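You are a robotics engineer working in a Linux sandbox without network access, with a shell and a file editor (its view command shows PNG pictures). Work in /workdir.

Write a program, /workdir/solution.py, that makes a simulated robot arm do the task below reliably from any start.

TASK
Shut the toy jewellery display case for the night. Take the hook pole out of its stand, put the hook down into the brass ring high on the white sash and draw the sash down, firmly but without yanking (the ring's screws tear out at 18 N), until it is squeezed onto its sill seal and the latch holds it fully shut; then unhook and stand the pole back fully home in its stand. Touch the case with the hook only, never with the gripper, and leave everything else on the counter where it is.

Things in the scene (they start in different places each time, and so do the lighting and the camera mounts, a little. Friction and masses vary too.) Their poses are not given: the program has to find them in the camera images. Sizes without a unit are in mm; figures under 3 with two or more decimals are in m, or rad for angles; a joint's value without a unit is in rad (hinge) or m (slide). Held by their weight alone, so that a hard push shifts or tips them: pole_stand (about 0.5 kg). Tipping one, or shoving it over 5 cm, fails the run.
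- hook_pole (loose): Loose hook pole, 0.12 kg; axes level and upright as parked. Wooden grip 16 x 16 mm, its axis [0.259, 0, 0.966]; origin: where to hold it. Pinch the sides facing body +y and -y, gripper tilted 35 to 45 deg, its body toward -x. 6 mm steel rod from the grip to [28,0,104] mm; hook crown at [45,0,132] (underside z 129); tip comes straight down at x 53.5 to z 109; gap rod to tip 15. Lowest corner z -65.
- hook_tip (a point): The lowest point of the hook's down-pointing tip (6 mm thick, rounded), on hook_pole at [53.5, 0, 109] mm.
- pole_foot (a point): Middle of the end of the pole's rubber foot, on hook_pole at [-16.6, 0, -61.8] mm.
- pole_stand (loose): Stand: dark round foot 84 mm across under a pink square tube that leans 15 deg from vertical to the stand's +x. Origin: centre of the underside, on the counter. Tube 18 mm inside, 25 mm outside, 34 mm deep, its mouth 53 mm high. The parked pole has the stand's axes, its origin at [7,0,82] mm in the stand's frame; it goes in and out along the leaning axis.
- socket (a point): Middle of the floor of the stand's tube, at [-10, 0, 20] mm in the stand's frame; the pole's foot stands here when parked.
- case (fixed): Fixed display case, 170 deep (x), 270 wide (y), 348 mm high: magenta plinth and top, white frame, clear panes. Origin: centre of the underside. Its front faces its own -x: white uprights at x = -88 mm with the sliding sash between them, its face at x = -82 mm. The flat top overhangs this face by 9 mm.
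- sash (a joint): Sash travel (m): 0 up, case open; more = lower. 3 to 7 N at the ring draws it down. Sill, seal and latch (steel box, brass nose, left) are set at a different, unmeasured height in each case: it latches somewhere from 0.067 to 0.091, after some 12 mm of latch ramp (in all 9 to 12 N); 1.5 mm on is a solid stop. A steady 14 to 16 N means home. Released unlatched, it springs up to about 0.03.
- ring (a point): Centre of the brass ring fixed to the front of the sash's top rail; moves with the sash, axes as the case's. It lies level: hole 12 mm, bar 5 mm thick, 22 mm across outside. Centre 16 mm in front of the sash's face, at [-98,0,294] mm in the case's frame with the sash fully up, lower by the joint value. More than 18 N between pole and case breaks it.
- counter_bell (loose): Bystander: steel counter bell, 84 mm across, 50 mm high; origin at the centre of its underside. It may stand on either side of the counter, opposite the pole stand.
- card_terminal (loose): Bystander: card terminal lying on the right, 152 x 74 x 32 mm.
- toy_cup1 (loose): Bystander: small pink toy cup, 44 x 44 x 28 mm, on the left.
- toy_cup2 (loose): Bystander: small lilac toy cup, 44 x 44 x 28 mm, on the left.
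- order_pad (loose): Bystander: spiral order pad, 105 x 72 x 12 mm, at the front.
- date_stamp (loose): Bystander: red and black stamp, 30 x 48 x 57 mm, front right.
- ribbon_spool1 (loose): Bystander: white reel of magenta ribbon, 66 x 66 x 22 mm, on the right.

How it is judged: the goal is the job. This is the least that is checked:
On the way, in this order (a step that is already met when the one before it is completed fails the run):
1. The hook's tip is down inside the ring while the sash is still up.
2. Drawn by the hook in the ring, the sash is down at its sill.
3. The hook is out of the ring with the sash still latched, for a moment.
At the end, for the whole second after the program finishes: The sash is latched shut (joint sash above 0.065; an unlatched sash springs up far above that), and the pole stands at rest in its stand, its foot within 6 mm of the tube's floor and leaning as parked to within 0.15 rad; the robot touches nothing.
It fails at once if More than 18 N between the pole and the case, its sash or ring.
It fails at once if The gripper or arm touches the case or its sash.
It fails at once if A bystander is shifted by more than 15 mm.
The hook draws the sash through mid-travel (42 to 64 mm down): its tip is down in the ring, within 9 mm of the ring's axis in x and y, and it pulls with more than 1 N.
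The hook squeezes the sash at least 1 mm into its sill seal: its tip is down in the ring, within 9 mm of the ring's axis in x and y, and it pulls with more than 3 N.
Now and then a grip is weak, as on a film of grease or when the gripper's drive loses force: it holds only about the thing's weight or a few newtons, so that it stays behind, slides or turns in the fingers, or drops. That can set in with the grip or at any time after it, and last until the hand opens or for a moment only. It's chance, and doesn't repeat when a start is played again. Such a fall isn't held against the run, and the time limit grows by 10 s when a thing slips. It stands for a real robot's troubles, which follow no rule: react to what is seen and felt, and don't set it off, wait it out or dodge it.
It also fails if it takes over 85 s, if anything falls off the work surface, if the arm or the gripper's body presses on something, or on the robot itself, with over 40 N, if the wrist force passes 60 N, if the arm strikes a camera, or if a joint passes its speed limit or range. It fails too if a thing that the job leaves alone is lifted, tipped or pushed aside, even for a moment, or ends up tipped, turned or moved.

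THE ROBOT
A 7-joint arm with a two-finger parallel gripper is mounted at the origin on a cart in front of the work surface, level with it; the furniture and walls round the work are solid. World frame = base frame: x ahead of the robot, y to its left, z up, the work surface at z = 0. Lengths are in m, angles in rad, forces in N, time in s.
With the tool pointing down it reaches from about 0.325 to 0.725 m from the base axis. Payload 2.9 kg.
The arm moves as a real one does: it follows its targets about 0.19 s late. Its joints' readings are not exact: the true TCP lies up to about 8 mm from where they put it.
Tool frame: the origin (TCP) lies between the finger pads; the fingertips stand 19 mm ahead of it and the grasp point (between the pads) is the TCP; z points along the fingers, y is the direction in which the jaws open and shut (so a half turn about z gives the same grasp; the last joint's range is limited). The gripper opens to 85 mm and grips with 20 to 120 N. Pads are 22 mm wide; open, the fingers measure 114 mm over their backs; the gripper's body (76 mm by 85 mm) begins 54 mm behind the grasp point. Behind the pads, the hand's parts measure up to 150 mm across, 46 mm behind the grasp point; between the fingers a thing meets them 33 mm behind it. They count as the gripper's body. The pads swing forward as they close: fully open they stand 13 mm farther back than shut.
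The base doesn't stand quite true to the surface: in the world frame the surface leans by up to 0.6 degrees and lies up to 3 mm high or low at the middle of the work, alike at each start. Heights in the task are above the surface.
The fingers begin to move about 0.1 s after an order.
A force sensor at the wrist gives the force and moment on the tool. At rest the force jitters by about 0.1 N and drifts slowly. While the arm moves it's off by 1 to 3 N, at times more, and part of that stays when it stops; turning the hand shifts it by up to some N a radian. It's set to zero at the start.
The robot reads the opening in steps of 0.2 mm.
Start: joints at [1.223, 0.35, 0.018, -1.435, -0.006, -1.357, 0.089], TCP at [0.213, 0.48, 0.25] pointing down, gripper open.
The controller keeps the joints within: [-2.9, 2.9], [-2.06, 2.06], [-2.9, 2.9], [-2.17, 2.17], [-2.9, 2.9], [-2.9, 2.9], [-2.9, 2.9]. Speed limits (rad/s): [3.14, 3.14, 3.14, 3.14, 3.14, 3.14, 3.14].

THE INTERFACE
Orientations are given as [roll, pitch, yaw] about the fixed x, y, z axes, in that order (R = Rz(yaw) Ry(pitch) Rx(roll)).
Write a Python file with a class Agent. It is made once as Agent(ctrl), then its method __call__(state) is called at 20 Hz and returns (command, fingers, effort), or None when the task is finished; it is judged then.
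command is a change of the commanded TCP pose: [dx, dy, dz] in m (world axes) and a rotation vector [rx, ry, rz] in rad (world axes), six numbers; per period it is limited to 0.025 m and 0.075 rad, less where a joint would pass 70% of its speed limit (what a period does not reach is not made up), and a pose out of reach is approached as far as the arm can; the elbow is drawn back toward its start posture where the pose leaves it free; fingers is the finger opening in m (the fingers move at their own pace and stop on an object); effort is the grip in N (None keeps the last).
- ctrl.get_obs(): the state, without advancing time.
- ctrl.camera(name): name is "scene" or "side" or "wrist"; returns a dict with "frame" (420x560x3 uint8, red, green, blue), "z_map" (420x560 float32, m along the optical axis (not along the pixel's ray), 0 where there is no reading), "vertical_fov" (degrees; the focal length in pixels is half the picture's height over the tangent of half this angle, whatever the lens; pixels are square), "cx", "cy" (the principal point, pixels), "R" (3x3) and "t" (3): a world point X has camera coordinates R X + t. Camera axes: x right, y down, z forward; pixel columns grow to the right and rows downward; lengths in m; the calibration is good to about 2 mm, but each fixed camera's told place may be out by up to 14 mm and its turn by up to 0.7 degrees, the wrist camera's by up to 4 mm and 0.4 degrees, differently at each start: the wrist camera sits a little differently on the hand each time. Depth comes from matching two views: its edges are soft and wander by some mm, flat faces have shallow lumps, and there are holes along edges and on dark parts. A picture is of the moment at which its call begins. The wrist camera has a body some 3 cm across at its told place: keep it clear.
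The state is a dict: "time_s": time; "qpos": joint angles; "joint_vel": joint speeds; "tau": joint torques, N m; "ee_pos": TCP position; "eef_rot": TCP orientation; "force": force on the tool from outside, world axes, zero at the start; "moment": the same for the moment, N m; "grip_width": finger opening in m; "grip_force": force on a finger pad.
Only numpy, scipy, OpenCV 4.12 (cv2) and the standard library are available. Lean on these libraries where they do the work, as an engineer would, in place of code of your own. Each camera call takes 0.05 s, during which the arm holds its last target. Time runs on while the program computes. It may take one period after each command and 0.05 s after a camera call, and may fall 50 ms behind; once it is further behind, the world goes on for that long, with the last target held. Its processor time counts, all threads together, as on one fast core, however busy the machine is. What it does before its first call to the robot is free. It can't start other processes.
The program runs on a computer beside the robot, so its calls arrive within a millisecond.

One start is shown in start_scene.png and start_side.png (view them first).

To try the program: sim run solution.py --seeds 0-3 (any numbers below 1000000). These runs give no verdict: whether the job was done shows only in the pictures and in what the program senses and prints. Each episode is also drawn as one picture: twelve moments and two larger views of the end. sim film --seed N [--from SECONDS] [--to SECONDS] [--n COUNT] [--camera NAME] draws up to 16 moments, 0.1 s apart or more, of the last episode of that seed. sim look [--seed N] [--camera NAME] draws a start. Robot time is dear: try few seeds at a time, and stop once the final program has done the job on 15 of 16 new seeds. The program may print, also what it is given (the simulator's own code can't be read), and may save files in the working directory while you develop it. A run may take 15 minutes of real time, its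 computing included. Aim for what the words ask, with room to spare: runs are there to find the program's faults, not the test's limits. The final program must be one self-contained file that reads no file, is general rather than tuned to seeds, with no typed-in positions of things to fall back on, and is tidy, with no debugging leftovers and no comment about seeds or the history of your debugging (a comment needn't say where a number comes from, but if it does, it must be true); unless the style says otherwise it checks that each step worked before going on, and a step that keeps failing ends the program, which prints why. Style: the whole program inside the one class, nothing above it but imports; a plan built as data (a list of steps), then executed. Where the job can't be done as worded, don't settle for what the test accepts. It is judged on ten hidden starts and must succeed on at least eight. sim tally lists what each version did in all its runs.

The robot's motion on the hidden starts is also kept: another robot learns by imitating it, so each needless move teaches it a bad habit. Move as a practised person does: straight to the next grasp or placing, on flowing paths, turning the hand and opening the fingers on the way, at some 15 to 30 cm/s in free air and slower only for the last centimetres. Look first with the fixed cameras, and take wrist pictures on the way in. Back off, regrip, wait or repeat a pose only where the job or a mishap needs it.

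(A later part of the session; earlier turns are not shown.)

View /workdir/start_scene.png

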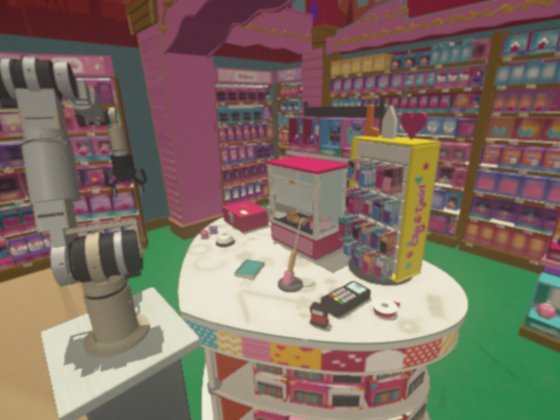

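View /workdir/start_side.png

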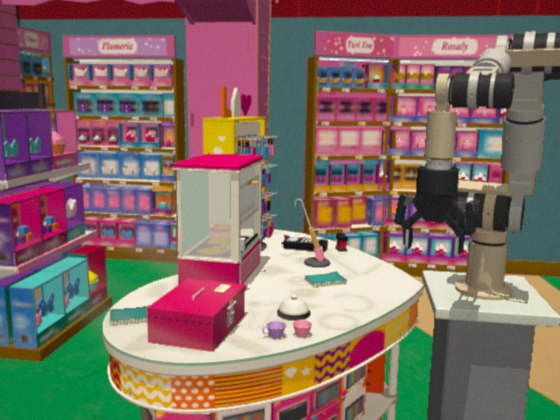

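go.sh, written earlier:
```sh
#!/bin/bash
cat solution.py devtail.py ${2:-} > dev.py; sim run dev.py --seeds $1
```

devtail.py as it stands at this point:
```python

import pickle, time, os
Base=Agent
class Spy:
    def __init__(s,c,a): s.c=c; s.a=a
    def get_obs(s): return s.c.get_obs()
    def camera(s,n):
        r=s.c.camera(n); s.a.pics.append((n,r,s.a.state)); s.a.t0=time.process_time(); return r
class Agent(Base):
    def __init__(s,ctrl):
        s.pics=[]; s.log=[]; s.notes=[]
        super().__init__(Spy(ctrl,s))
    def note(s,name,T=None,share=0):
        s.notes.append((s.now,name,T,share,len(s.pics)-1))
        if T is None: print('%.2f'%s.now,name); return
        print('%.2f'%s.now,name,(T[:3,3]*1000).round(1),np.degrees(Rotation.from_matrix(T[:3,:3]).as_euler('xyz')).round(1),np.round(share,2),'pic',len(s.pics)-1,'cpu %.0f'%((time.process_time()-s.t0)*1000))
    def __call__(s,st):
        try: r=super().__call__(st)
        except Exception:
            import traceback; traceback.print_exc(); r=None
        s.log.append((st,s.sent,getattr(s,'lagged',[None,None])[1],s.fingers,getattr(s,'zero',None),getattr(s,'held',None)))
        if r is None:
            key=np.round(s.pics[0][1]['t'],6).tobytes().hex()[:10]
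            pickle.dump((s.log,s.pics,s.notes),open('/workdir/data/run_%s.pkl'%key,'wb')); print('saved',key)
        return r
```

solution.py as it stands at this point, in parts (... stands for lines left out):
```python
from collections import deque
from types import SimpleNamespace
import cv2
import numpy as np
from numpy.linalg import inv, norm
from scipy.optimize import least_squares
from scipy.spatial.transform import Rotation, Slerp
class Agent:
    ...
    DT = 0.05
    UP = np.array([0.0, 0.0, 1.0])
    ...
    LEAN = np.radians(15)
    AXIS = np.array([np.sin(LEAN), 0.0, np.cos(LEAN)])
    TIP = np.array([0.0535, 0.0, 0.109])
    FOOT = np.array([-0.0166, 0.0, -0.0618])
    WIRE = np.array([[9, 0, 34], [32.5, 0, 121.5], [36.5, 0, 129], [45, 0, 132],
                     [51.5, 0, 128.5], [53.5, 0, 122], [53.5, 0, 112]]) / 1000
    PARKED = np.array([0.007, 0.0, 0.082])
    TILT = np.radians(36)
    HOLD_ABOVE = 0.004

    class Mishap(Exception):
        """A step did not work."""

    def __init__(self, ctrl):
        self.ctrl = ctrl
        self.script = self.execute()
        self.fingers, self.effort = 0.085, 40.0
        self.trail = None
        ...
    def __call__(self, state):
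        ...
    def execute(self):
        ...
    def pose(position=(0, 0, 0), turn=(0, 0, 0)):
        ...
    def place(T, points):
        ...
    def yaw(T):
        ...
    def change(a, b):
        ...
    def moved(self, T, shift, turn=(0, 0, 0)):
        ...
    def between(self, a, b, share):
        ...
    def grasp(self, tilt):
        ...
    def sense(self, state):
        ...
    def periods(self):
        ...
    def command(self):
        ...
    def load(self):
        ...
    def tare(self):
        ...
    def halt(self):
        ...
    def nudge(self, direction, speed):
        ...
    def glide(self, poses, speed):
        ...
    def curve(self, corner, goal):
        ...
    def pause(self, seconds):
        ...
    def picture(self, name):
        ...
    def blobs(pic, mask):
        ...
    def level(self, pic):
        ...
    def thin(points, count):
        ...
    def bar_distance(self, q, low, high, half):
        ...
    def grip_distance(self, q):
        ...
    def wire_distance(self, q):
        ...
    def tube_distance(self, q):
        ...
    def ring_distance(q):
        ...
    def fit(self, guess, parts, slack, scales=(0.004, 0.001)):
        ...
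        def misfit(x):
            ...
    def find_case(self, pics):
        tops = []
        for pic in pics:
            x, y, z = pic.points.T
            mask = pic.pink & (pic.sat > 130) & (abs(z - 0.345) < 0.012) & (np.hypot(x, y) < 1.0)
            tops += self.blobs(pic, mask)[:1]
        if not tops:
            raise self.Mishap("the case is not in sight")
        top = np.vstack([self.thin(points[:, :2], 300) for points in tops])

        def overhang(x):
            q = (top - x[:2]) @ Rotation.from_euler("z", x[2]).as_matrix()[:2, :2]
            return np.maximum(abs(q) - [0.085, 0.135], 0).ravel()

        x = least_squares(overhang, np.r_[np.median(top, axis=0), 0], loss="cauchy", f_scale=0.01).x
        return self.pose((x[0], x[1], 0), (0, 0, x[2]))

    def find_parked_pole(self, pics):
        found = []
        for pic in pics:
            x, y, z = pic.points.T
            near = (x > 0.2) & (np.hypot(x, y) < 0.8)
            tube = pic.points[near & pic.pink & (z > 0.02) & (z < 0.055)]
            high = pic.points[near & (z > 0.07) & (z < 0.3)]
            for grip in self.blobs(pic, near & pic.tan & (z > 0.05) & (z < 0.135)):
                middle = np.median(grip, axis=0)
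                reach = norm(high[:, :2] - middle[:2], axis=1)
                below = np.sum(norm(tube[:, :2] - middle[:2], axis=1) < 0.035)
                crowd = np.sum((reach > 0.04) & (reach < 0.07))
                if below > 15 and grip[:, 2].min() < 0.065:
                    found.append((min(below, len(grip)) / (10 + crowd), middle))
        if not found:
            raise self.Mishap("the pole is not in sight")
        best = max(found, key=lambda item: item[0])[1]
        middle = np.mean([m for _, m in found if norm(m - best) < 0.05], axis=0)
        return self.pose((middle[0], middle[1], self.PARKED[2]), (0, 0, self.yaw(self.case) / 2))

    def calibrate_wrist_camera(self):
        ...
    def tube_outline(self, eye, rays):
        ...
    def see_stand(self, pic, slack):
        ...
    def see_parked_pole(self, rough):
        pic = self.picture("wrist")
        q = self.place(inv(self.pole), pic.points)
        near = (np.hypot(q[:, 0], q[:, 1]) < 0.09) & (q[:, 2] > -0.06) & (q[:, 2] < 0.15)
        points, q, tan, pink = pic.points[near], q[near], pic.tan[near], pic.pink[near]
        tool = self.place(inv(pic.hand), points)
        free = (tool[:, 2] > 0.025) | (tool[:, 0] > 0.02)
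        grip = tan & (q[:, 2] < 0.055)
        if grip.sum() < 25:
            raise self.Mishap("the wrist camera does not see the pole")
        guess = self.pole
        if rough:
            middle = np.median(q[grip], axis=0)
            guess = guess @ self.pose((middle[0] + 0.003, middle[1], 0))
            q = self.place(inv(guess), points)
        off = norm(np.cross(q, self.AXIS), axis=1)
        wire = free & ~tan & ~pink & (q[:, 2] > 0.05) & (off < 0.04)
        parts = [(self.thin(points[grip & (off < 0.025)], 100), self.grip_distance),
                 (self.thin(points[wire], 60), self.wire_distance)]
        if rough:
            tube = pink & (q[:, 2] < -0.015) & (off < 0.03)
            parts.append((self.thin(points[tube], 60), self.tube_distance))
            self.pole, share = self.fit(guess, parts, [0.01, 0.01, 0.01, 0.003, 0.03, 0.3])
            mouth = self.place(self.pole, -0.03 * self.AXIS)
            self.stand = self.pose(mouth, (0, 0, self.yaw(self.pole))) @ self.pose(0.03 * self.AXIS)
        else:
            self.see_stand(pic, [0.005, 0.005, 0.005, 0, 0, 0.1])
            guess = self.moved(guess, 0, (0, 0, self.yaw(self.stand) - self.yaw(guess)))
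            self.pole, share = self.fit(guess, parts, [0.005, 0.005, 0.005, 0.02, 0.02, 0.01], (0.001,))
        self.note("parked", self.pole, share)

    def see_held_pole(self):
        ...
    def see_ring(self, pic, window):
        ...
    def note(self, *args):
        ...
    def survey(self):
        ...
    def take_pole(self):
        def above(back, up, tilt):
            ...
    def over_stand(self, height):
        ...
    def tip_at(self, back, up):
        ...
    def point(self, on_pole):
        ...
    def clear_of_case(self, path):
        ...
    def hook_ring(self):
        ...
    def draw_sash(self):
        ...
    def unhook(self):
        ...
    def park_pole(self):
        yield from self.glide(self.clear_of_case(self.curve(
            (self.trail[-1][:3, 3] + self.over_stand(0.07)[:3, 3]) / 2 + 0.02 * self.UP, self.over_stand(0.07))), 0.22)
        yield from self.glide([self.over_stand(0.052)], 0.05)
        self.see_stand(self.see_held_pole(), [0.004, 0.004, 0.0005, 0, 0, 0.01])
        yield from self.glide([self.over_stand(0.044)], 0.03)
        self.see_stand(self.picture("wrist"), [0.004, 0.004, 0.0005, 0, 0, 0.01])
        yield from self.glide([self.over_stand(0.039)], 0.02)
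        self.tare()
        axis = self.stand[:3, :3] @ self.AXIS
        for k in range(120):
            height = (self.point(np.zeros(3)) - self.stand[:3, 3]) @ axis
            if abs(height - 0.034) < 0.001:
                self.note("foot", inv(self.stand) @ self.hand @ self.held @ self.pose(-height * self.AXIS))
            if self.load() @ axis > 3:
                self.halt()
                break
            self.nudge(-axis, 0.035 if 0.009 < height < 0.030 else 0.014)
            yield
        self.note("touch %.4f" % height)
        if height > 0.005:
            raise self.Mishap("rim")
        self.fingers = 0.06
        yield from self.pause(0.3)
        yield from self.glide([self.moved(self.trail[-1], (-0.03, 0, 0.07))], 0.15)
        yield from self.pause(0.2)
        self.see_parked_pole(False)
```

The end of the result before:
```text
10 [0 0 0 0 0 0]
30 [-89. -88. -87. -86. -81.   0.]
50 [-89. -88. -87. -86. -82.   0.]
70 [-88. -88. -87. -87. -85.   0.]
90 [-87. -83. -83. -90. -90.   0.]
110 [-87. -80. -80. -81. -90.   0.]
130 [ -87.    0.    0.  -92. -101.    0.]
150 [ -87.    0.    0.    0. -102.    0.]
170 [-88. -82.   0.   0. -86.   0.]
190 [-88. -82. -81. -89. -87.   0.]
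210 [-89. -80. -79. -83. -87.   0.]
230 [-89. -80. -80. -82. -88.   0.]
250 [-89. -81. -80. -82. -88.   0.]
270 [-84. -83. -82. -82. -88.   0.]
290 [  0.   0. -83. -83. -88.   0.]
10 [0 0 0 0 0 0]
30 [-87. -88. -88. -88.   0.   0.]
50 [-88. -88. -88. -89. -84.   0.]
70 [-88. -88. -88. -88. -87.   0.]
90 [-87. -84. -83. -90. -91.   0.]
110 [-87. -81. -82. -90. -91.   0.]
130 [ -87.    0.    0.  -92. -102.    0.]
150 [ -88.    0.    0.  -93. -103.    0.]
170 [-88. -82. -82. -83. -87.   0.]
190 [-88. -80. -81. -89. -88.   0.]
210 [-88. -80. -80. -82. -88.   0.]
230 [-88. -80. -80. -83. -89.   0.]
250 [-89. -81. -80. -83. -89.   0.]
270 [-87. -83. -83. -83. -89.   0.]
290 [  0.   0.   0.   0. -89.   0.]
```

```bash
cd /workdir; cp solution.py v1.py; cat > solution.py <<'E'
from collections import Counter, deque
from itertools import product
from types import SimpleNamespace

import cv2
import numpy as np
from numpy.linalg import inv, norm
from scipy.optimize import least_squares
from scipy.spatial import cKDTree
from scipy.spatial.transform import Rotation


class Agent:
    """Shuts the display case with the hook pole and parks the pole again.

    The plan is a list of steps. Each step is a generator that yields once per control period
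    and raises Mishap when its check fails; the plan is then rebuilt from where the pole is.
    Poses are 4x4 matrices in the world frame unless said otherwise; units are m, rad, N, s.
    """

    DT = 0.05
    UP = np.array([0.0, 0.0, 1.0])
    TRIES = 4

    # The pole in its own frame. `self.stand` is the pose that a properly parked pole has, so
    # the stand's tube is described in this frame too, by distances along AXIS.
    LEAN = np.radians(15)
    AXIS = np.array([np.sin(LEAN), 0.0, np.cos(LEAN)])
    ACROSS = np.array([[np.cos(LEAN), 0.0, -np.sin(LEAN)], [0.0, 1.0, 0.0]]).T
    TIP = np.array([0.0535, 0.0, 0.109])
    CROWN = np.array([0.045, 0.0, 0.129])
    FOOT = np.array([-0.0166, 0.0, -0.0618])
    WIRE = np.array([[9, 0, 34], [32.5, 0, 121.5], [36.5, 0, 129], [45, 0, 132],
                     [51.5, 0, 128.5], [53.5, 0, 122], [53.5, 0, 112]]) / 1000
    FERRULE_TOP, TUBE_MOUTH, TUBE_DEPTH, PARKED_HEIGHT = 0.0385, -0.030, 0.034, 0.082

    # The ring in the case's frame, and how far the tip is below its centre while pulling.
    RING = np.array([-0.098, 0.0, 0.294])
    HOOKED_DEPTH = 0.0175
    HOME_PULL = 14.9

    # The hand: usual tilt and hold on the pole, and spheres (x, y, z, radius) round its body.
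    TILT, HOLD = np.radians(36), 0.004
    HAND = np.array([[0, 35, -28, 18], [0, -35, -28, 18], [0, 55, -50, 22], [0, -55, -50, 22],
                     [0, 0, -95, 46], [0, 0, -140, 46], [0, 0, -190, 46], [0, 0, -240, 50],
                     [0, 0, -294, 85], [73, -12, -124, 24]]) / 1000
    SHOULDER, WRIST = np.array([0.0, 0.0, 0.228]), np.array([0.0, 0.0, -0.294])
    WIDE, NARROW, EFFORT = 0.085, 0.045, 115.0

    class Mishap(Exception):
        """A step did not work."""

    class Miss(Mishap):
        """A step did not work, but the pole is still properly in the hand."""

    def __init__(self, ctrl):
        self.ctrl = ctrl
        self.script = self.execute()
        self.fingers = self.WIDE
        self.trail = None
        self.servo, self.error = True, np.zeros(6)
        self.forces, self.zero = deque(maxlen=10), np.zeros(3)
        self.camera_offset = 0.0
        self.case = self.ring = self.stand = self.pole = None
        self.held = None        # the pole's pose in the tool frame, None when the hand is empty
        self.support = "stand"  # what else the pole is on: "stand", "ring", "counter" or None
        self.latched = False

    def __call__(self, state):
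        self.sense(state)
        self.forces.append(state["force"])
        if self.trail is None:
            self.trail = deque([self.hand] * 5, maxlen=5)
            self.sent, self.sent_at = self.hand, self.now - self.DT
            self.lagged = [self.hand, self.hand]
        if next(self.script, "finished") == "finished":
            return None
        return self.command(), self.fingers, self.EFFORT

    # ------------------------------------------------------------------ the plan

    def execute(self):
        plan = [self.survey, self.reach_for_pole, self.grip, self.draw_out] + self.rest_of_job()
        failures = Counter()
        while plan:
            step = plan.pop(0)
            try:
                plan += (yield from step()) or []
            except self.Mishap as why:
                failures[step.__name__] += 1
                print(f"{self.now:.1f} s, {step.__name__}: {why}")
                if failures[step.__name__] >= self.TRIES:
                    print(f"Giving up: {step.__name__} keeps failing.")
                    return
                self.halt()
                plan = self.remedy(step, plan, why)
        print("The sash is latched and the pole is back in its stand.")

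    def rest_of_job(self):
        """The steps that follow once the pole is in the hand and clear of its stand."""
        shutting = [self.carry_to_ring, self.hook_ring, self.draw_sash, self.unhook]
        return ([] if self.latched else shutting) + self.parking()

    def parking(self):
        return [self.carry_to_stand, self.insert, self.let_go, self.check_pole]

    def remedy(self, step, rest, why):
        """The plan after a mishap: try again, or rest the pole somewhere and take it afresh."""
        if step in (self.survey, self.insert) and isinstance(why, self.Miss):
            return [step] + rest
        if isinstance(why, self.Miss):
            return self.rest_of_job()
        if self.held is None:
            return [self.let_go, self.check_pole]
        if self.support:
            return [self.ease_off, self.let_go, self.check_pole]
        if self.parking_turn(self.held) is not None and step not in (self.carry_to_stand, self.insert):
            return self.parking()
        return [self.lay_down, self.let_go, self.check_pole]

    # ------------------------------------------------------------------ the steps

    def survey(self):
        """Finds the case and the parked pole roughly, with the fixed cameras."""
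        yield
        self.views = [self.picture("scene"), self.picture("side")]
        for pic in self.views:
            pic.points[:, 2] = self.heights(pic)
        self.case = self.find_case()
        self.ring = self.case @ self.pose(self.RING)
        self.pole = self.stand = self.find_parked_pole()
        self.calibrate_wrist_camera()
        self.note("case", self.case)
        self.note("pole", self.pole)

    def reach_for_pole(self):
        """Swings over to the parked pole, taking wrist pictures on the way down to it."""
        def above(back, up, less_tilt):
            return self.pole @ self.pose((-back, 0, up)) @ self.grasp(tilt=self.TILT - less_tilt)

        goal = above(0.045, 0.12, 0.12)
        start, end = self.hand[:3, 3], goal[:3, 3]
        corner = (start + end) / 2
        corner[:2] *= (norm(start[:2]) + norm(end[:2])) / norm(corner[:2]) - 1
        corner[2] = max(start[2], end[2]) + 0.02
        yield from self.glide(self.curve(corner, goal), 0.28)
        yield from self.glide([above(0.035, 0.09, 0.08)], 0.16)
        self.see_parked_pole(self.picture("wrist"))
        yield from self.glide([above(0.015, 0.04, 0.02)], 0.14)
        pic = self.picture("wrist")
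        self.see_stand(pic, [0.005, 0.005, 0.005, 0, 0, 0.1])
        self.pole = self.moved(self.pole, 0, self.UP * (self.yaw(self.stand) - self.yaw(self.pole)))
        self.pole, match = self.refine_pole(pic, self.pole, [0.005] * 3 + [0.02, 0.02, 0.01])
        self.note("parked", self.pole, match)
        if match < 0.7:
            raise self.Mishap("the pole does not look as expected")
        self.fingers = self.NARROW
        yield from self.glide([above(0.003, 0.008, 0)], 0.11)
        yield from self.glide([above(0, 0, 0)], 0.05)

    def grip(self):
        """Closes the fingers on the pole and measures how it sits in them."""
        yield from self.settle(0.002, 0.8)
        self.fingers = 0.0
        for _ in range(16):
            yield from self.pause(self.DT)
            if self.state["grip_force"] > self.EFFORT / 2:
                break
        else:
            raise self.Mishap("the grip does not build up")
        if not 0.012 < self.state["grip_width"] < 0.018:
            raise self.Mishap("the fingers did not close flat on the grip")
        self.held = self.gripped = inv(self.hand) @ self.pole
        self.see_held_pole(0.02)
        self.gripped = self.held

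    def draw_out(self):
        """Draws the pole out along the tube and checks that it comes along."""
        turn = self.turn_in_stand(self.hand @ self.held)
        yield from self.glide([self.over_stand(0.036, turn), self.over_stand(0.052, turn)], 0.1)
        self.see_held_pole(0.004)
        yield from self.glide([self.over_stand(0.066, turn)], 0.14)
        self.support = None

    def carry_to_ring(self):
        """Carries the hook to above the ring, measuring the ring on the way down to it."""
        goal = self.tip_at(0.045, 0.08)
        start = self.trail[-1][:3, 3]
        corner = np.r_[0.8 * start[:2] + 0.2 * goal[:2, 3], goal[2, 3]]
        path = self.clear_of_case(self.curve(corner, goal))
        yield from self.glide(path[:6], 0.25)
        self.see_held_pole(0.012)
        yield from self.glide(path[6:], 0.25)
        self.see_ring(self.see_held_pole(0.012), 0.05)
        yield from self.glide([self.tip_at(0.022, 0.048)], 0.11)
        if not self.see_ring(self.see_held_pole(0.012), 0.05):
            raise self.Miss("the ring is not in sight")

    def hook_ring(self):
        """Lowers the tip through the ring until the hook's crown bears on it."""
        yield from self.glide([self.tip_at(0.003, 0.021)], 0.09)
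        yield from self.glide([self.tip_at(0, 0.015), self.tip_at(0, 0.008)], 0.04)
        self.see_held_pole(0.012)
        self.support = "ring"
        self.tare()
        bearing, free_depth = 0, -0.02
        while bearing < 3 and self.tip_depth() < self.HOOKED_DEPTH + 0.012:
            bearing = bearing + 1 if self.load()[2] > 1.8 else 0
            if not bearing:
                free_depth = self.tip_depth()
            if abs(free_depth) < 0.001:
                self.note("tip", inv(self.ring) @ self.hand @ self.held @ self.pose(self.TIP))
            if 0.006 < free_depth < 0.012 and norm(self.load()) < 1.2:
                self.tare()
            if norm(self.load()) > 9:
                break
            yield from self.nudge(-self.UP, 0.03)
        self.note("bearing %.4f" % free_depth)
        if bearing < 3 or free_depth < 0.010:
            self.see_held_pole(0.012)
            yield from self.lift_tip()
            raise self.Miss("the tip did not go into the ring")

    def draw_sash(self):
        """Draws the sash down: briskly at first, then by feel over the latch and into the seal."""
        self.servo = False
        travels, steady, on_ramp = deque(maxlen=6), 0, False
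        looked, deadline = self.now, self.now + 15
        while steady < 4 or np.ptp(travels) > 0.0003:
            pull = norm(self.load())
            travels.append(self.sash_travel())
            steady = steady + 1 if pull > self.HOME_PULL - 0.9 else 0
            on_ramp |= pull > (7.5 if travels[-1] > 0.045 else 10) or travels[-1] > 0.072
            if on_ramp:
                # Motion that is ordered but not yet made will add to the pull at the solid stop.
                pending = 2500 * (self.lagged[1][2, 3] - self.sent[2, 3])
                speed = np.clip(0.004 * (self.HOME_PULL - pull - pending), -0.02, 0.012)
            else:
                speed = np.interp(travels[-1], [0.036, 0.046], [0.05, 0.016])
            if travels[-1] > 0.105 or self.now > deadline:
                raise self.Mishap("the sash does not come home")
            yield from self.nudge(-self.UP, speed)
            if self.now > looked + 0.5 and pull < 11:
                looked = self.now
                self.see_held_pole(0.015)
        self.ring[2, 3] = self.point(self.TIP)[2] + self.HOOKED_DEPTH + 0.0015
        self.note("home %.4f pull %.1f" % (travels[-1], pull))
        if travels[-1] < 0.058:
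            raise self.Mishap("the sash is stuck above its sill")

    def unhook(self):
        """Lifts the hook out; a latched sash stays down and does not follow it."""
        yield from self.lift_tip()
        yield from self.glide([self.tip_at(0.008, 0.022), self.tip_at(0.035, 0.04)], 0.13)
        self.latched = True
        self.see_held_pole(0.025)

    def carry_to_stand(self):
        """Carries the pole to above the tube."""
        self.turn = self.parking_turn(self.held)
        if self.turn is None:
            raise self.Mishap("the pole cannot be parked as it is held")
        self.misses = 0
        path = self.route(self.over_stand(0.072, self.turn))
        yield from self.glide(path[:6], 0.24)
        self.see_held_pole(np.inf)
        yield from self.glide(path[6:-1] + [self.over_stand(0.072, self.turn)], 0.2)

    def insert(self):
        """Lines the foot up with the tube by sight and lowers it until it meets the floor."""
        axis = self.stand[:3, :3] @ self.AXIS
        for height, speed in ((0.052, 0.06), (0.043, 0.03), (0.039, 0.015)):
            yield from self.glide([self.over_stand(height, self.turn)], speed)
            self.see_stand(self.see_held_pole(np.inf), [0.003, 0.003, 0.0005, 0, 0, 0.01])
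        # After a miss, try round the spot where the tube is seen.
        angle = 2 * np.pi * self.misses / 3
        aside = 0.0015 * min(self.misses, 1) * np.array([np.cos(angle), np.sin(angle), 0])
        yield from self.glide([self.moved(self.over_stand(0.038, self.turn), aside)], 0.015)
        self.tare()
        rim, height = self.TUBE_DEPTH, self.foot_height()
        while self.load() @ axis < 3 and height > -0.006:
            if abs(height - rim) < 0.0006:
                self.note("foot", inv(self.stand) @ self.hand @ self.held @ self.pose(-height * self.AXIS))
            self.support = "stand" if height < rim - 0.008 else None
            yield from self.nudge(-axis, 0.04 if 0.012 < height < rim - 0.003 else 0.014)
            height = self.foot_height()
        self.halt()
        self.note("touch %.4f" % height)
        if height > 0.006:
            self.misses += 1
            self.support = None
            raise self.Miss("the foot caught on the tube")

    def let_go(self):
        """Opens the fingers and draws the hand back."""
        self.held, self.servo, self.fingers = None, True, self.NARROW + 0.015
        yield from self.pause(0.25)
        yield from self.glide([self.stand_off(self.trail[-1], 0.07)], 0.16)

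    def check_pole(self):
        """Finds out where the pole is, and returns the steps that remain."""
        yield from self.pause(0.25)
        yield from self.look_for_pole()
        foot = self.place(inv(self.stand) @ self.pole, self.FOOT) - self.FOOT
        crown = self.place(inv(self.ring) @ self.pole, self.CROWN)
        if norm(foot @ self.ACROSS) < 0.012 and foot @ self.AXIS < self.TUBE_DEPTH - 0.004:
            self.support = "stand"
        elif norm(crown[:2]) < 0.025 and self.place(self.pole, self.CROWN)[2] > 0.16:
            self.support = "ring"
        else:
            self.support = "counter"
        self.note("found on " + self.support, self.pole)
        self.note("foot", self.pose(foot))
        if self.support == "counter":
            return [self.reach_again, self.grip, self.lift_off_counter]
        if self.support == "ring":
            return [self.reach_again, self.grip, self.straighten_on_ring,
                    self.draw_sash, self.unhook] + self.parking()
        if self.latched and foot @ self.AXIS < 0.005 and self.turn_in_stand(self.pole) == 0:
            return []
        return [self.reach_again, self.grip, self.draw_out, self.go_on]

    # ------------------------------------------------------------------ the steps after a mishap

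    def go_on(self):
        """Goes on with the job if the pole is held the usual way, else parks it for a new grip."""
        yield from ()
        usual = norm(self.change(inv(self.held), self.grasp())[3:]) < 0.25
        return self.rest_of_job() if usual else self.parking()

    def ease_off(self):
        """Takes the load off a slipped pole, so that its support carries it alone."""
        if self.support == "ring":
            for _ in range(60):
                if self.load()[2] < 1.5:
                    break
                yield from self.nudge(self.UP, 0.04)
        self.halt()

    def look_for_pole(self):
        """Looks from where the hand is, then from above the likely places in turn."""
        front = self.place(self.case, np.array([-0.2, 0.0, 0.0]))
        spots = [None, front, self.stand[:3, 3], 2 * front - self.stand[:3, 3]]
        for spot in spots:
            if spot is not None:
                self.fingers = self.WIDE
                lookout = self.pose((0.9 * spot[0], spot[1], 0.25)) @ self.grasp(tilt=0.3)
                yield from self.glide(self.route(lookout), 0.25)
                yield from self.pause(0.3)
            self.seen = self.picture("wrist")
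            pole = self.find_pole(self.seen)
            if pole is not None:
                self.pole = pole
                return
        raise self.Mishap("the pole is nowhere in sight")

    def reach_again(self):
        """Brings the open hand round the pole wherever it has come to rest."""
        grasp = self.choose_grasp()
        self.fingers = self.WIDE if self.support == "stand" else self.NARROW
        yield from self.glide(self.route(self.stand_off(self.pole @ grasp, 0.055)), 0.22)
        yield from self.settle(0.003, 0.6)
        self.seen = self.picture("wrist")
        pole, match = self.refine_pole(self.seen, self.pole, [0.005] * 3 + [0.04] * 3)
        self.note("again", pole, match)
        if match < 0.6:
            raise self.Mishap("the pole is no longer where it was seen")
        self.pole, self.fingers = pole, self.NARROW
        if self.support == "stand":
            self.see_stand(self.seen, [0.005, 0.005, 0.001, 0, 0, 0.05])
        goal = self.over_counter(self.pole @ grasp)
        yield from self.glide([self.stand_off(goal, 0.012)], 0.09)
        yield from self.glide([goal], 0.03)

    def straighten_on_ring(self):
        """Swings the pole, gripped as it hung, back to upright about the ring."""
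        hanging = self.hand @ self.held
        crown = self.place(hanging, self.CROWN)
        upright = self.pose(crown, self.UP * self.yaw(self.ring))
        pivot = hanging @ self.pose(self.CROWN)
        self.ring[2, 3] = crown[2] - 0.0025
        yield from self.glide([self.between(pivot, upright, share) @ self.pose(-self.CROWN) @ inv(self.held)
                               for share in np.linspace(0.2, 1, 5)], 0.05)
        yield from self.glide([self.tip_at(0, 0.004 - self.HOOKED_DEPTH)], 0.02)
        yield from self.settle(0.0015, 0.8)
        self.see_held_pole(0.012)
        self.tare()

    def lift_off_counter(self):
        """Lifts the pole, then parks it, or lays it down where it can be gripped better."""
        yield from self.glide([self.stand_off(self.trail[-1], 0.05)], 0.1)
        self.see_held_pole(0.012)
        self.support = None
        if self.parking_turn(self.held) is None:
            return [self.lay_down, self.let_go, self.check_pole]
        return self.parking()

    def lay_down(self):
        """Lays the pole on a free part of the counter."""
        goal = self.choose_resting_place()
        yield from self.glide(self.route(self.moved(goal, 0.05 * self.UP)), 0.2)
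        yield from self.glide([self.moved(goal, 0.015 * self.UP)], 0.08)
        yield from self.pause(0.2)
        self.tare()
        while self.load()[2] < 2.5 and self.hand[2, 3] > goal[2, 3] + 0.002:
            yield from self.nudge(-self.UP, 0.02)
        self.halt()

    # ------------------------------------------------------------------ choosing poses

    def grasp(self, side=0, tilt=TILT, hold=HOLD):
        """The tool's pose in the pole's frame; `side` counts quarter turns about the grip."""
        return (self.quarter_turns(side) @ self.pose(hold * self.AXIS, (0, -tilt, 0))
                @ self.pose(turn=(np.pi, 0, 0)))

    def quarter_turns(self, count):
        return self.pose(turn=self.AXIS * count * np.pi / 2)

    def turn_in_stand(self, pole):
        turn = Rotation.from_matrix(self.stand[:3, :3].T @ pole[:3, :3]).as_rotvec()
        return round(turn @ self.AXIS / (np.pi / 2)) % 4

    def over_stand(self, height, turn, held=None):
        """The tool's pose that puts the foot `height` above the tube's floor."""
        pole = self.stand @ self.pose(height * self.AXIS) @ self.quarter_turns(turn)
        return pole @ inv(self.held if held is None else held)

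    def tip_at(self, back, up):
        """The tool's pose that puts the upright pole's tip in front of and above the ring."""
        return self.ring @ self.pose(np.array([-back, 0, up]) - self.TIP) @ inv(self.held)

    def stand_off(self, tool, distance):
        away = self.UP - tool[:3, 2]
        return self.moved(tool, distance * away / norm(away))

    def over_counter(self, tool):
        """The tool's pose, drawn back along the fingers until they clear the counter."""
        corners = np.array(list(product((-0.011, 0.011), (-0.02, 0.02), [0.019])))
        short = self.counter_height() + 0.003 - self.place(tool, corners)[:, 2].min()
        return tool @ self.pose((0, 0, -max(0, short) / max(0.3, -tool[2, 2])))

    def counter_height(self):
        return self.stand[2, 3] - self.PARKED_HEIGHT

    def parking_turn(self, held):
        """How many quarter turns off its proper way round a pole so held can be parked."""
        if norm(self.change(inv(held), self.grasp())[3:]) < 0.15:
            return 0
        clutter = self.clutter()
        for turn in (0, 1, 3, 2):
            tool = self.over_stand(0, turn, held)
            if tool[2, 3] > self.stand[2, 3] - 0.008 and self.room(tool, clutter) > 0.008:
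                return turn
        return None

    def choose_grasp(self):
        if self.support == "ring":
            # Only the fingertips pinch, so that they stay clear of the sash.
            return self.grasp(tilt=np.radians(33)) @ self.pose((-0.004, 0, -0.008))
        if self.support == "stand":
            clutter = self.clutter()
            for side in (0, 1, 3, 2):
                if (side + self.turn_in_stand(self.pole)) % 4 == 0 or self.room(
                        self.pole @ self.grasp(side), clutter) > 0.008:
                    return self.grasp(side)
        clutter, fallback = self.clutter(self.seen), None
        tilts, holds = np.radians([36, 48, 60, 75, 90, 105]), (0.008, 0.018, -0.01, -0.03, -0.05)
        for flip, tilt, hold, side in product((0, np.pi), tilts, holds, range(4)):
            grasp = self.grasp(side, tilt, hold) @ self.pose(turn=(0, 0, flip))
            tool = self.over_counter(self.pole @ grasp)
            if tool[2, 2] > -0.7 or abs(tool[2, 1]) > 0.6 or self.room(tool, clutter, True) < 0.004:
                continue
            if self.parking_turn(inv(tool) @ self.pole) is not None:
                return grasp
            fallback = grasp if fallback is None else fallback
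        if fallback is None:
            raise self.Mishap("there is no room for the hand round the pole")
        return fallback

    def choose_resting_place(self):
        """A tool pose that lays the pole where the hand can lean over its hook end to take it."""
        clutter = self.clutter(keep_stand=True)
        axis = self.held[:3, :3] @ self.AXIS
        tilt = np.clip(-np.arctan2(-axis[2], abs(axis[0])) * np.sign(axis[0]), -0.6, 0.6)
        shaft = np.linspace(self.FOOT, self.CROWN, 10)
        best, best_score = None, -np.inf
        for x, y, yaw in product(np.arange(-0.26, -0.15, 0.02), np.arange(-0.16, 0.17, 0.04),
                                 np.radians([-110, -90, -70, 70, 90, 110])):
            frame = self.case @ self.pose((x, y, 0), self.UP * yaw)
            tool = frame @ self.grasp(tilt=-tilt, hold=0)
            points = self.place(tool @ self.held, shaft)
            tool = self.over_counter(self.moved(
                tool, self.UP * (self.counter_height() + 0.004 - points[:, 2].min())))
            points = self.place(tool @ self.held, shaft)
            heading = points[-1] - points[0]
            retake = (self.pose(tool[:3, 3], self.UP * np.arctan2(heading[1], heading[0]))
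                      @ self.grasp(tilt=-0.65, hold=0))
            score = min(self.room(tool, clutter, True), self.room(retake, clutter, True) + 0.01,
                        clutter.query(points)[0].min() - 0.015, 0.02)
            score -= 0.005 * norm(self.change(self.hand, tool) * [1, 1, 0, 0.2, 0.2, 0.2])
            if score > best_score:
                best, best_score = tool, score
        return best

    def clutter(self, pic=None, keep_stand=False):
        """The things on the counter but for the case and the pole, as a tree of points."""
        if pic is None:
            points = np.vstack([view.points for view in self.views])
            keep = (points[:, 2] > 0.009) & (self.case_distance(points) > 0.03)
            at_stand = norm(points[:, :2] - self.stand[:2, 3], axis=1) < 0.08
            keep &= ~at_stand | (keep_stand & (points[:, 2] < 0.06))
            points = points + self.counter_height() * self.UP
        else:
            points = pic.points
            local = self.place(inv(self.pole), points)
            keep = (self.heights(pic) > 0.007) & self.beyond_hand(pic)
            keep &= np.minimum(self.grip_distance(local), self.wire_distance(local)) > 0.009
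        points = points[keep & (points[:, 0] > 0.3) & (norm(points[:, :2], axis=1) < 0.9)
                        & (points[:, 2] < 0.45)]
        crowded = cKDTree(points).query(points, k=6)[0][:, -1] < 0.008
        return cKDTree(points[crowded])

    def case_distance(self, points):
        """Distance from a box round the case; the latch and the ring stand out of its front."""
        q = self.place(inv(self.case), points)
        proud = ((q[:, 1] > 0.09) | (q[:, 2] > 0.18)) * 0.018
        gap = np.c_[abs(q[:, 0]) - 0.091 - proud, abs(q[:, 1]) - 0.14, q[:, 2] - 0.355]
        return norm(np.maximum(gap, 0), axis=1)

    def room(self, tool, clutter, fingers=False):
        """The hand's least distance from everything; negative if the arm cannot go there."""
        wrist = self.place(tool, self.WRIST)
        level_x = tool[:2, 0] + tool[:2, 2] * (tool[2, 0] / (1 - tool[2, 2]))
        twist = level_x @ wrist[:2] / (norm(level_x) * norm(wrist[:2]))
        if not 0.345 < norm(wrist - self.SHOULDER) < 0.78 or twist < -0.8:
            return -1.0
        spheres = self.HAND
        if fingers:
            tips = [[0, y, z, 0.012] for y in (-0.026, 0.026) for z in (0.006, -0.01)]
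            spheres = np.vstack([spheres, tips])
        centres, radii = self.place(tool, spheres[:, :3]), spheres[:, 3]
        gaps = np.minimum(clutter.query(centres)[0], self.case_distance(centres) - 0.004) - radii
        over = centres[:, 2] - radii - self.counter_height()
        return min(gaps.min(), over[:len(self.HAND)].min())

    def clear_of_case(self, path):
        """The path, pushed back from the case's front where the hand or the pole comes close."""
        spheres = np.vstack([self.HAND, [0, 0, 0, 0.03]])
        if self.held is not None:
            ends = self.place(self.held, np.array([self.TIP, self.CROWN, self.FOOT]))
            spheres = np.vstack([spheres, np.c_[ends, [0.01] * 3]])
        out = []
        for tool in path[:-1]:
            x, y, z = self.place(inv(self.case) @ tool, spheres[:, :3]).T
            beside = np.maximum(abs(y) - 0.15, z - 0.37) - spheres[:, 3]
            excess = np.max(x + spheres[:, 3] + 0.125 - 2 * np.maximum(beside, 0))
            out.append(self.moved(tool, -max(0, excess) * self.case[:3, 0]))
        return out + path[-1:]

    def route(self, goal):
        """An arc to the goal, the higher the farther the hand goes and the more it turns."""
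        start = self.trail[-1]
        gap = self.change(start, goal)
        corner = start[:3, 3] + gap[:3] / 2 + self.UP * 0.08 * norm(gap[:3])
        if norm(gap[3:]) < 0.6 and min(start[2, 3], goal[2, 3]) > 0.11:
            return self.clear_of_case(self.curve(corner, goal))
        top = max(start[2, 3], goal[2, 3], 0.12 + 0.17 * min(norm(gap[3:]), 1))
        ends = [self.moved(T, self.UP * (top - T[2, 3])) for T in (start, goal)]
        return self.clear_of_case([self.between(start, ends[0], 0.4)]
                                  + [self.between(*ends, share) for share in np.linspace(0, 1, 8)]
                                  + [self.between(goal, ends[1], 0.4), goal])

    # ------------------------------------------------------------------ motion

    def sense(self, state):
        self.state, self.now = state, state["time_s"]
        turn = Rotation.from_euler("xyz", state["eef_rot"]).as_rotvec()
        self.hand = self.pose(state["ee_pos"], turn)

    def periods(self):
        return max(1, round((self.now - self.sent_at) / self.DT))

    def command(self):
        """Steers for the mean of the last few targets, which rounds off starts, stops and corners.

        `lagged` models where the arm should be by now; the servo takes out what it is off by.
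        """
        for _ in range(self.periods()):
            self.lagged[0] = self.between(self.lagged[0], self.sent, 0.36)
            self.lagged[1] = self.between(self.lagged[1], self.lagged[0], 0.36)
        step = np.mean([self.change(self.sent, target) for target in self.trail], axis=0)
        step /= max(1, norm(step[:3]) / 0.021, norm(step[3:]) / 0.065)
        error = self.change(self.hand, self.lagged[1])
        trim = 1.0 * (error - self.error) + 0.08 * error if self.servo else 0
        self.error, self.sent_at = error, self.now
        self.sent = self.moved(self.sent, step[:3], step[3:])
        return step + trim

    def tick(self):
        """Lets one period pass, minding that the pole stays in the fingers."""
        yield
        if self.held is not None and self.state["grip_width"] < 0.011:
            self.held = None
            raise self.Mishap("the grip has slid out of the fingers")

    def glide(self, poses, speed):
        """Runs through the poses at an even speed; the next motion follows on without a stop."""
        start, targets, done = self.trail[-1], deque(), 1.0
        for goal in poses:
            gap = self.change(start, goal)
            length = max(norm(gap[:3]) / speed, norm(gap[3:]) / min(1.0, 8 * speed)) / self.DT
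            while done < length:
                targets.append(self.between(start, goal, done / length))
                done += 1
            start, done = goal, done - length
        targets.append(start)
        while targets:
            for _ in range(min(self.periods(), 2, len(targets))):
                self.trail.append(targets.popleft())
            yield from self.tick()
            if norm(self.state["force"] - np.median(self.forces, axis=0)) > 8:
                raise self.Mishap("bumped into something")

    def curve(self, corner, goal):
        """A Bezier curve from the present target to the goal, bent toward the corner."""
        start = self.trail[-1]
        bulge = corner - (start[:3, 3] + goal[:3, 3]) / 2
        return [self.moved(self.between(start, goal, u), 2 * u * (1 - u) * bulge)
                for u in np.linspace(0.1, 1, 10)]

    def nudge(self, direction, speed):
        """Moves for one period along the direction, giving way to forces across it."""
        side = self.load() - (self.load() @ direction) * direction
        give = 0.0012 * side * max(0, 1 - 0.8 / max(norm(side), 1e-6))
        shift = (speed * direction + give) * self.DT
        self.trail.append(self.trail[-1])
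        self.trail.extend([self.moved(target, shift) for target in self.trail])
        yield from self.tick()

    def pause(self, seconds):
        for _ in range(round(seconds / self.DT)):
            self.trail.append(self.trail[-1])
            yield from self.tick()

    def settle(self, tolerance, seconds):
        """Lets the arm catch up with its target."""
        end = self.now + seconds
        while norm(self.hand[:3, 3] - self.trail[-1][:3, 3]) > tolerance and self.now < end:
            yield from self.pause(self.DT)

    def halt(self):
        self.trail.extend([self.lagged[1]] * self.trail.maxlen)

    def lift_tip(self):
        """Lifts the tip straight up until it is above the ring."""
        self.servo = True
        deadline = self.now + 4
        while self.tip_depth() > -0.004:
            if self.tip_depth() < 0.006 and self.load()[2] > 2.5 and self.sash_travel() > 0.05:
                raise self.Mishap("the sash follows the hook up")
            if self.load()[2] < -7 or self.now > deadline:
                raise self.Mishap("the hook is caught in the ring")
            yield from self.nudge(self.UP, 0.04)
        self.support = None

    def load(self):
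        return self.state["force"] - self.zero

    def tare(self):
        self.zero = np.median(self.forces, axis=0)

    def point(self, on_pole):
        return self.place(self.hand @ self.held, on_pole)

    def tip_depth(self):
        return self.ring[2, 3] - self.point(self.TIP)[2]

    def sash_travel(self):
        return self.counter_height() + self.RING[2] - self.HOOKED_DEPTH - self.point(self.TIP)[2]

    def foot_height(self):
        return (self.place(inv(self.stand), self.point(self.FOOT)) - self.FOOT) @ self.AXIS

    # ------------------------------------------------------------------ perception

    def picture(self, name):
        """A camera's picture as world points with colour classes."""
        cam, hand, wrist = self.ctrl.camera(name), self.hand, name == "wrist"
        self.sense(self.ctrl.get_obs())
        depth = cam["z_map"]
        focal = len(depth) / 2 / np.tan(np.radians(cam["vertical_fov"]) / 2)
        lens = np.array([[focal, 0, cam["cx"]], [0, focal, cam["cy"]], [0, 0, 1]])
        to_ray = inv(lens).T @ cam["R"]
        eye = -cam["t"] @ cam["R"] - wrist * self.camera_offset * hand[:3, 1]
        hsv = cv2.cvtColor(cam["frame"], cv2.COLOR_RGB2HSV)
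        tan = cv2.inRange(hsv, (8, 80, 30), (27, 255, 255)) > 0
        pink = (cv2.inRange(hsv, (153, 60, 30), (180, 255, 255))
                | cv2.inRange(hsv, (0, 60, 30), (3, 255, 255))) > 0
        good, stride = depth > 0, 2 if wrist else 1
        if wrist:
            step = cv2.morphologyEx(depth, cv2.MORPH_GRADIENT, np.ones((3, 3)))
            good &= step < 0.003 + 0.03 * depth
        good = good[::stride, ::stride]
        v, u = np.array(np.nonzero(good)) * stride
        points = np.c_[u, v, np.ones(len(u))] @ to_ray * depth[v, u, None] + eye
        return SimpleNamespace(points=points, tan=tan[v, u], pink=pink[v, u], sat=hsv[v, u, 1],
                               good=good, depth=depth, tan_image=tan, pink_image=pink,
                               hand=hand, eye=eye, to_ray=to_ray)

    @staticmethod
    def blobs(pic, mask):
        """The points of the mask's connected regions, largest first."""
        image = np.zeros(pic.good.shape, np.uint8)
        image[pic.good] = mask
        _, labels, stats, _ = cv2.connectedComponentsWithStats(image)
        labels, sizes, points = labels[pic.good][mask], stats[:, cv2.CC_STAT_AREA], pic.points[mask]
        return [points[labels == k] for k in np.argsort(-sizes) if k and sizes[k] >= 15]

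    @staticmethod
    def heights(pic):
        """The points' heights above the counter as this picture shows it."""
        x, y, z = pic.points.T
        flat = pic.points[(abs(z) < 0.04) & (x > 0.2) & (np.hypot(x, y) < 0.8) & (pic.sat < 60)][::8]
        if len(flat) < 50:
            return z
        basis = np.c_[flat[:, :2], np.ones(len(flat))]
        keep = abs(flat[:, 2] - np.median(flat[:, 2])) < 0.015
        for band in (0.008, 0.004, 0.003, 0.003):
            plane = np.linalg.lstsq(basis[keep], flat[keep, 2], rcond=None)[0]
            keep = abs(basis @ plane - flat[:, 2]) < band
        return z - pic.points[:, :2] @ plane[:2] - plane[2]

    def beyond_hand(self, pic):
        tool = self.place(inv(pic.hand), pic.points)
        return (tool[:, 2] > 0.024) | ((tool[:, 0] > 0.022) & (tool[:, 2] > -0.05)) | (tool[:, 0] > 0.045)

    def find_case(self):
        """Fits the case's outline round the points of its magenta top."""
        tops = []
        for pic in self.views:
            x, y, z = pic.points.T
            mask = pic.pink & (pic.sat > 130) & (abs(z - 0.345) < 0.012) & (np.hypot(x, y) < 1.0)
            tops += self.blobs(pic, mask)[:1]
        if not tops:
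            raise self.Miss("the case is not in sight")
        top = np.vstack([self.thin(points[:, :2], 300) for points in tops])

        def overhang(x):
            q = (top - x[:2]) @ Rotation.from_euler("z", x[2]).as_matrix()[:2, :2]
            return np.maximum(abs(q) - [0.085, 0.135], 0).ravel()

        x = least_squares(overhang, np.r_[np.median(top, axis=0), 0], loss="cauchy", f_scale=0.01).x
        return self.pose((x[0], x[1], 0), self.UP * x[2])

    def find_parked_pole(self):
        """Looks for something wooden that stands free on something pink."""
        found = []
        for pic in self.views:
            x, y, z = pic.points.T
            near = (x > 0.2) & (np.hypot(x, y) < 0.8)
            tube = pic.points[near & pic.pink & (z > 0.02) & (z < 0.055)]
            high = pic.points[near & (z > 0.07) & (z < 0.3)]
            for grip in self.blobs(pic, near & pic.tan & (z > 0.05) & (z < 0.135)):
                middle = np.median(grip, axis=0)
                reach = norm(high[:, :2] - middle[:2], axis=1)
                crowd = np.sum((reach > 0.04) & (reach < 0.07))
                below = np.sum(norm(tube[:, :2] - middle[:2], axis=1) < 0.035)
                if below > 15 and grip[:, 2].min() < 0.065:
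                    found.append((min(below, len(grip)) / (10 + crowd), middle))
        if not found:
            raise self.Miss("the pole is not in sight")
        best = max(found, key=lambda item: item[0])[1]
        middle = np.mean([m for _, m in found if norm(m - best) < 0.05], axis=0)
        return self.pose((middle[0], middle[1], self.PARKED_HEIGHT))

    def calibrate_wrist_camera(self):
        """Finds the camera's sideways error from the open pads, which lie evenly about the TCP."""
        pic = self.picture("wrist")
        x, y, z = self.place(inv(pic.hand), pic.points).T
        pads = (abs(x) < 0.008) & (z > -0.025) & (z < 0)
        faces = [y[pads & (abs(y - side * self.state["grip_width"] / 2) < 0.009)] for side in (1, -1)]
        if min(map(len, faces)) > 15:
            self.camera_offset += np.mean([np.median(face) for face in faces])

    def see_parked_pole(self, pic):
        """Fits the pole and its tube together, starting from the fixed cameras' rough place."""
        q = self.place(inv(self.pole), pic.points)
        near = (norm(q[:, :2], axis=1) < 0.09) & (q[:, 2] > -0.06) & (q[:, 2] < 0.15)
        near &= self.beyond_hand(pic)
        points, q, tan, pink = pic.points[near], q[near], pic.tan[near], pic.pink[near]
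        grip = tan & (q[:, 2] < 0.055)
        if grip.sum() < 25:
            raise self.Mishap("the wrist camera does not see the pole")
        shift = np.r_[np.median(q[grip, :2], axis=0) + [0.003, 0], 0]
        off = norm((q - shift) @ self.ACROSS, axis=1)
        parts = [(points[grip & (off < 0.025)], self.grip_distance),
                 (points[~tan & ~pink & (q[:, 2] > 0.05) & (off < 0.05)], self.wire_distance),
                 (points[pink & (q[:, 2] < -0.015) & (off < 0.03)], self.tube_distance)]
        self.pole, match = self.fit(self.pole @ self.pose(shift),
                                    [(self.thin(points, 70), shape) for points, shape in parts],
                                    [0.01, 0.01, 0.01, 0.003, 0.03, 0.3], (0.004, 0.001))
        self.note("rough", self.pole, match)
        mouth = self.TUBE_MOUTH * self.AXIS
        self.stand = self.pose(self.place(self.pole, mouth), self.UP * self.yaw(self.pole)) @ self.pose(-mouth)

    def see_stand(self, pic, slack):
        """Fits the tube to its depth points and its outline, even if only a corner shows."""
        u, v, depth = (self.place(self.stand, self.TUBE_MOUTH * self.AXIS) - pic.eye) @ inv(pic.to_ray)
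        window = np.zeros(pic.depth.shape, np.uint8)
        cv2.circle(window, (round(u / depth), round(v / depth)),
                   round(0.03 / depth / norm(pic.to_ray[0])), 1, -1)
        square = np.ones((3, 3), np.uint8)
        in_front = ((pic.depth > 0) & (pic.depth < depth - 0.012)) | pic.tan_image
        edge = cv2.morphologyEx(pic.pink_image.astype(np.uint8), cv2.MORPH_GRADIENT, square)
        v, u = np.nonzero(window & edge & ~cv2.dilate(in_front.astype(np.uint8), square))
        if len(u) < 30:
            return
        rays = self.thin(np.c_[u, v, np.ones(len(u))] @ pic.to_ray, 150)
        tube = pic.points[pic.pink]
        tube = tube[self.tube_distance(self.place(inv(self.stand), tube)) < 0.01]
        parts = [(self.thin(tube, 60), self.tube_distance),
                 (np.vstack([pic.eye, pic.eye + rays]), self.tube_outline)]
        stand, match = self.fit(self.stand, parts, slack, (0.002, 0.0007))
        self.note("stand", stand, (match, len(u), len(tube)))
        if match > 0.6:
            self.stand = stand

    def see_ring(self, pic, window):
        """Fits the ring to the brass points near where it is expected."""
        brass = pic.points[pic.tan]
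        q = self.place(inv(self.ring), brass)
        q = q[(norm(q, axis=1) < window) & (self.grip_distance(
            self.place(inv(pic.hand @ self.held), brass)) > 0.01)]
        if len(q) < 60:
            return False
        front = q[q[:, 0] < np.percentile(q[:, 0], 3) + 0.012]
        shift = np.median(front, axis=0) + [0.006, 0, -0.002]
        bar = q[((q - shift)[:, 0] < 0.008) & (norm(q - shift, axis=1) < 0.02)]
        if len(bar) < 50 or np.ptp(bar[:, :2], axis=0).min() < 0.01:
            return False
        ring, match = self.fit(self.ring @ self.pose(shift),
                               [(self.place(self.ring, self.thin(bar, 150)), self.ring_distance)],
                               [0.01, 0.01, 0.01, 0, 0, 0], (0.004, 0.001))
        self.note("ring", ring, (match, len(bar)))
        if match < 0.8:
            return False
        self.ring = ring
        self.case[:2, 3] = self.place(ring, -self.RING)[:2]
        return True

    def see_held_pole(self, allowed):
        """Measures the pole in the hand; a mishap if an end has moved more than allowed."""
        pic = self.picture("wrist")
        pole, match = self.refine_pole(pic, pic.hand @ self.held, [0.005] * 3 + [0.04] * 3)
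        if match < 0.8:
            self.halt()
            self.pole = pic.hand @ self.held
            pole = self.find_pole(pic)
        if pole is None or self.grip_distance(self.place(inv(pole), pic.hand[None, :3, 3]))[0] > 0.025:
            raise self.Mishap("the pole is not seen in the hand")
        self.pole, self.held = pole, inv(pic.hand) @ pole
        ends = np.array([self.TIP, self.FOOT])
        slip = norm(self.place(self.held, ends) - self.place(self.gripped, ends), axis=1).max()
        self.note("held", self.grasp() @ self.held, (match, slip * 1000))
        if slip > allowed:
            raise self.Mishap(f"the pole has slipped {slip * 1000:.0f} mm in the fingers")
        return pic

    def wire_candidates(self, pic):
        return ~pic.tan & ~pic.pink & self.beyond_hand(pic) & (
            pic.points[:, 2] > self.counter_height() + 0.003)

    def refine_pole(self, pic, guess, slack):
        """Fits the pole to the points near the guess; returns the pose and how well it matches."""
        q = self.place(inv(guess), pic.points)
        near = np.flatnonzero((abs(q[:, 1]) < 0.02) & (abs(q[:, 0] - 0.018) < 0.06))
        q, tan = q[near], pic.tan[near]
        grip = near[tan][self.grip_distance(q[tan]) < 0.012]
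        bare = self.wire_candidates(pic)[near] & (q @ self.AXIS > self.FERRULE_TOP)
        wire = near[bare][self.wire_distance(q[bare]) < 0.009]
        if len(grip) < 15 or len(wire) < 8:
            return guess, 0.0
        parts = [(self.thin(pic.points[grip], 90), self.grip_distance),
                 (self.thin(pic.points[wire], 70), self.wire_distance)]
        return self.fit(guess, parts, slack, (0.001,))

    def find_pole(self, pic):
        """Finds the pole in any attitude: its axis from the wood, its way round from the hook."""
        q = self.place(inv(self.case), pic.points)
        outside = (q[:, 0] < -0.089) | (abs(q[:, 1]) > 0.145)
        wire = pic.points[outside & self.wire_candidates(pic) & (self.heights(pic) > 0.003)]
        tree = cKDTree(wire)
        probes = np.vstack([np.linspace(self.WIRE[0], self.WIRE[1], 8)[1:], self.WIRE[2:]])
        best, best_score = None, 0.2
        for wood in self.blobs(pic, pic.tan & outside & (pic.points[:, 2] > -0.02))[:4]:
            centre = wood.mean(axis=0)
            axes = np.linalg.svd(wood - centre, full_matrices=False)[2]
            length, width, _ = np.ptp((wood - centre) @ axes.T, axis=0)
            if not 0.03 < length < 0.115 or width > 0.028:
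                continue
            sight = (centre - pic.eye) - ((centre - pic.eye) @ axes[0]) * axes[0]
            for axis in (axes[0], -axes[0]):
                top = np.percentile((wood - centre) @ axis, 99)
                origin = centre + 0.007 * sight / norm(sight) + (top - self.FERRULE_TOP) * axis
                turn = Rotation.align_vectors([axis, sight], [self.AXIS, self.ACROSS[:, 0]])[0]
                pole, match = self.fit(self.pose(origin, turn.as_rotvec()),
                                       [(self.thin(wood, 120), self.grip_distance)],
                                       [0.005] * 3 + [0.3] * 3, (0.003, 0.001))
                rod = self.place(pole, probes[:4])
                if match < 0.7 or np.median(tree.query(rod)[0]) > 0.012:
                    continue
                pole, match = self.refine_pole(pic, pole, [0.005] * 3 + [0.1] * 3)
                for side in range(4):
                    turned = pole @ self.quarter_turns(side)
                    gaps = tree.query(self.place(turned, probes))[0]
                    score = (match * np.mean(np.exp(-(gaps / 0.006) ** 2))
                             - 0.01 * norm(self.change(self.pole, turned)[3:]))
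                    if score > best_score:
                        best, best_score = turned, score
        if best is None:
            return None
        self.note("search", best, best_score)
        return self.refine_pole(pic, best, [0.005] * 3 + [0.1] * 3)[0]

    def fit(self, guess, parts, slack, scales):
        """Robust fit of shapes to points; `slack` says how freely each of the six axes may move.

        Returns the pose and the share of the points that lie on their shape.
        """
        slack = np.array(slack, float)
        parts = [(self.place(inv(guess), points), shape) for points, shape in parts if len(points)]

        def offset(x):
            return self.pose(x[:3] * slack[:3], x[3:] * slack[3:])

        def misfit(x):
            T = offset(x)
            return np.concatenate([shape((q - T[:3, 3]) @ T[:3, :3]) for q, shape in parts])

        x = np.zeros(6)
        for scale in scales:
            x = least_squares(lambda x: np.r_[np.arcsinh(2 * misfit(x) / scale) / 2, x], x,
                              loss="soft_l1", diff_step=1e-3, xtol=3e-3, ftol=3e-3, max_nfev=10).x
        return guess @ offset(x), np.mean(abs(misfit(x)) < 0.002)

    @staticmethod
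    def thin(points, count):
        return points[::max(1, len(points) // count)]

    def note(self, *args):
        pass

    # ------------------------------------------------------------------ shapes, as signed distances

    def bar_distance(self, q, low, high, half_width):
        d = np.c_[abs(q @ self.ACROSS) - half_width,
                  abs(q @ self.AXIS - (low + high) / 2) - (high - low) / 2]
        return norm(np.maximum(d, 0), axis=1) + np.minimum(d.max(axis=1), 0)

    def grip_distance(self, q):
        return np.minimum(self.bar_distance(q, -0.064, 0.030, 0.008),
                          self.bar_distance(q, 0.028, self.FERRULE_TOP, 0.0065))

    def wire_distance(self, q):
        run = np.diff(self.WIRE, axis=0)
        off = q[:, None] - self.WIRE[:-1]
        share = np.clip((off * run).sum(axis=2) / (run * run).sum(axis=1), 0, 1)
        return norm(off - share[..., None] * run, axis=2).min(axis=1) - 0.003

    def tube_distance(self, q):
        return np.maximum(self.bar_distance(q, -0.070, self.TUBE_MOUTH, 0.0125),
                          -self.bar_distance(q, -0.064, 0.0, 0.009))

    def tube_outline(self, q):
        """By how much the sight lines from q[0] through the other points miss the tube's walls."""
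        eye, rays = q[0], q[1:] - q[0]
        levels = self.TUBE_MOUTH - np.linspace(0, self.TUBE_DEPTH, 6)[:, None]
        reach = (levels - eye @ self.AXIS) / (rays @ self.AXIS)
        off = abs(eye @ self.ACROSS + reach[..., None] * (rays @ self.ACROSS)).max(axis=2)
        return np.maximum(off.min(axis=0) - 0.0125, 0.009 - off.max(axis=0))

    @staticmethod
    def ring_distance(q):
        return np.hypot(np.hypot(q[:, 0], q[:, 1]) - 0.0085, q[:, 2]) - 0.0025

    # ------------------------------------------------------------------ poses

    @staticmethod
    def pose(position=(0, 0, 0), turn=(0, 0, 0)):
        T = np.eye(4)
        T[:3, :3], T[:3, 3] = Rotation.from_rotvec(turn).as_matrix(), position
        return T

    @staticmethod
    def place(T, points):
        return points @ T[:3, :3].T + T[:3, 3]

    @staticmethod
    def yaw(T):
        return np.arctan2(-T[0, 1], T[1, 1])

    @staticmethod
    def change(a, b):
        """The shift and the rotation vector, in world axes, that take pose a to pose b."""
        return np.r_[b[:3, 3] - a[:3, 3], Rotation.from_matrix(b[:3, :3] @ a[:3, :3].T).as_rotvec()]

    def moved(self, T, shift, turn=(0, 0, 0)):
        out = self.pose(T[:3, 3] + shift, turn)
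        out[:3, :3] = out[:3, :3] @ T[:3, :3]
        return out

    def between(self, a, b, share):
        step = self.change(a, b) * share
        return self.moved(a, step[:3], step[3:])
E
python3 - <<'E'
s=open('/workdir/devtail.py').read()
s=s.replace("        if T is None: print","        if name=='held' and share[1]<2 and share[0]>.9: return\n        if T is None: print")
s=s.replace("s.log.append((st,","s.log.append((st,").replace("np.round(s.pics[0][1]['t'],6).tobytes().hex()[:10]","np.round(s.pics[0][1]['t'],6).tobytes().hex()[:6]")
s=s.replace("        if r is None:\n","""        if r is None:
            w=[round(l[0]['time_s'],2) for l in s.log if l[5] is not None and l[0]['grip_force']<50]
            if w: print('weak drive',w[0],w[-1],len(w))
""")
open('/workdir/devtail.py','w').write(s)
E
rm data/run_*; ./go.sh 1-4
```

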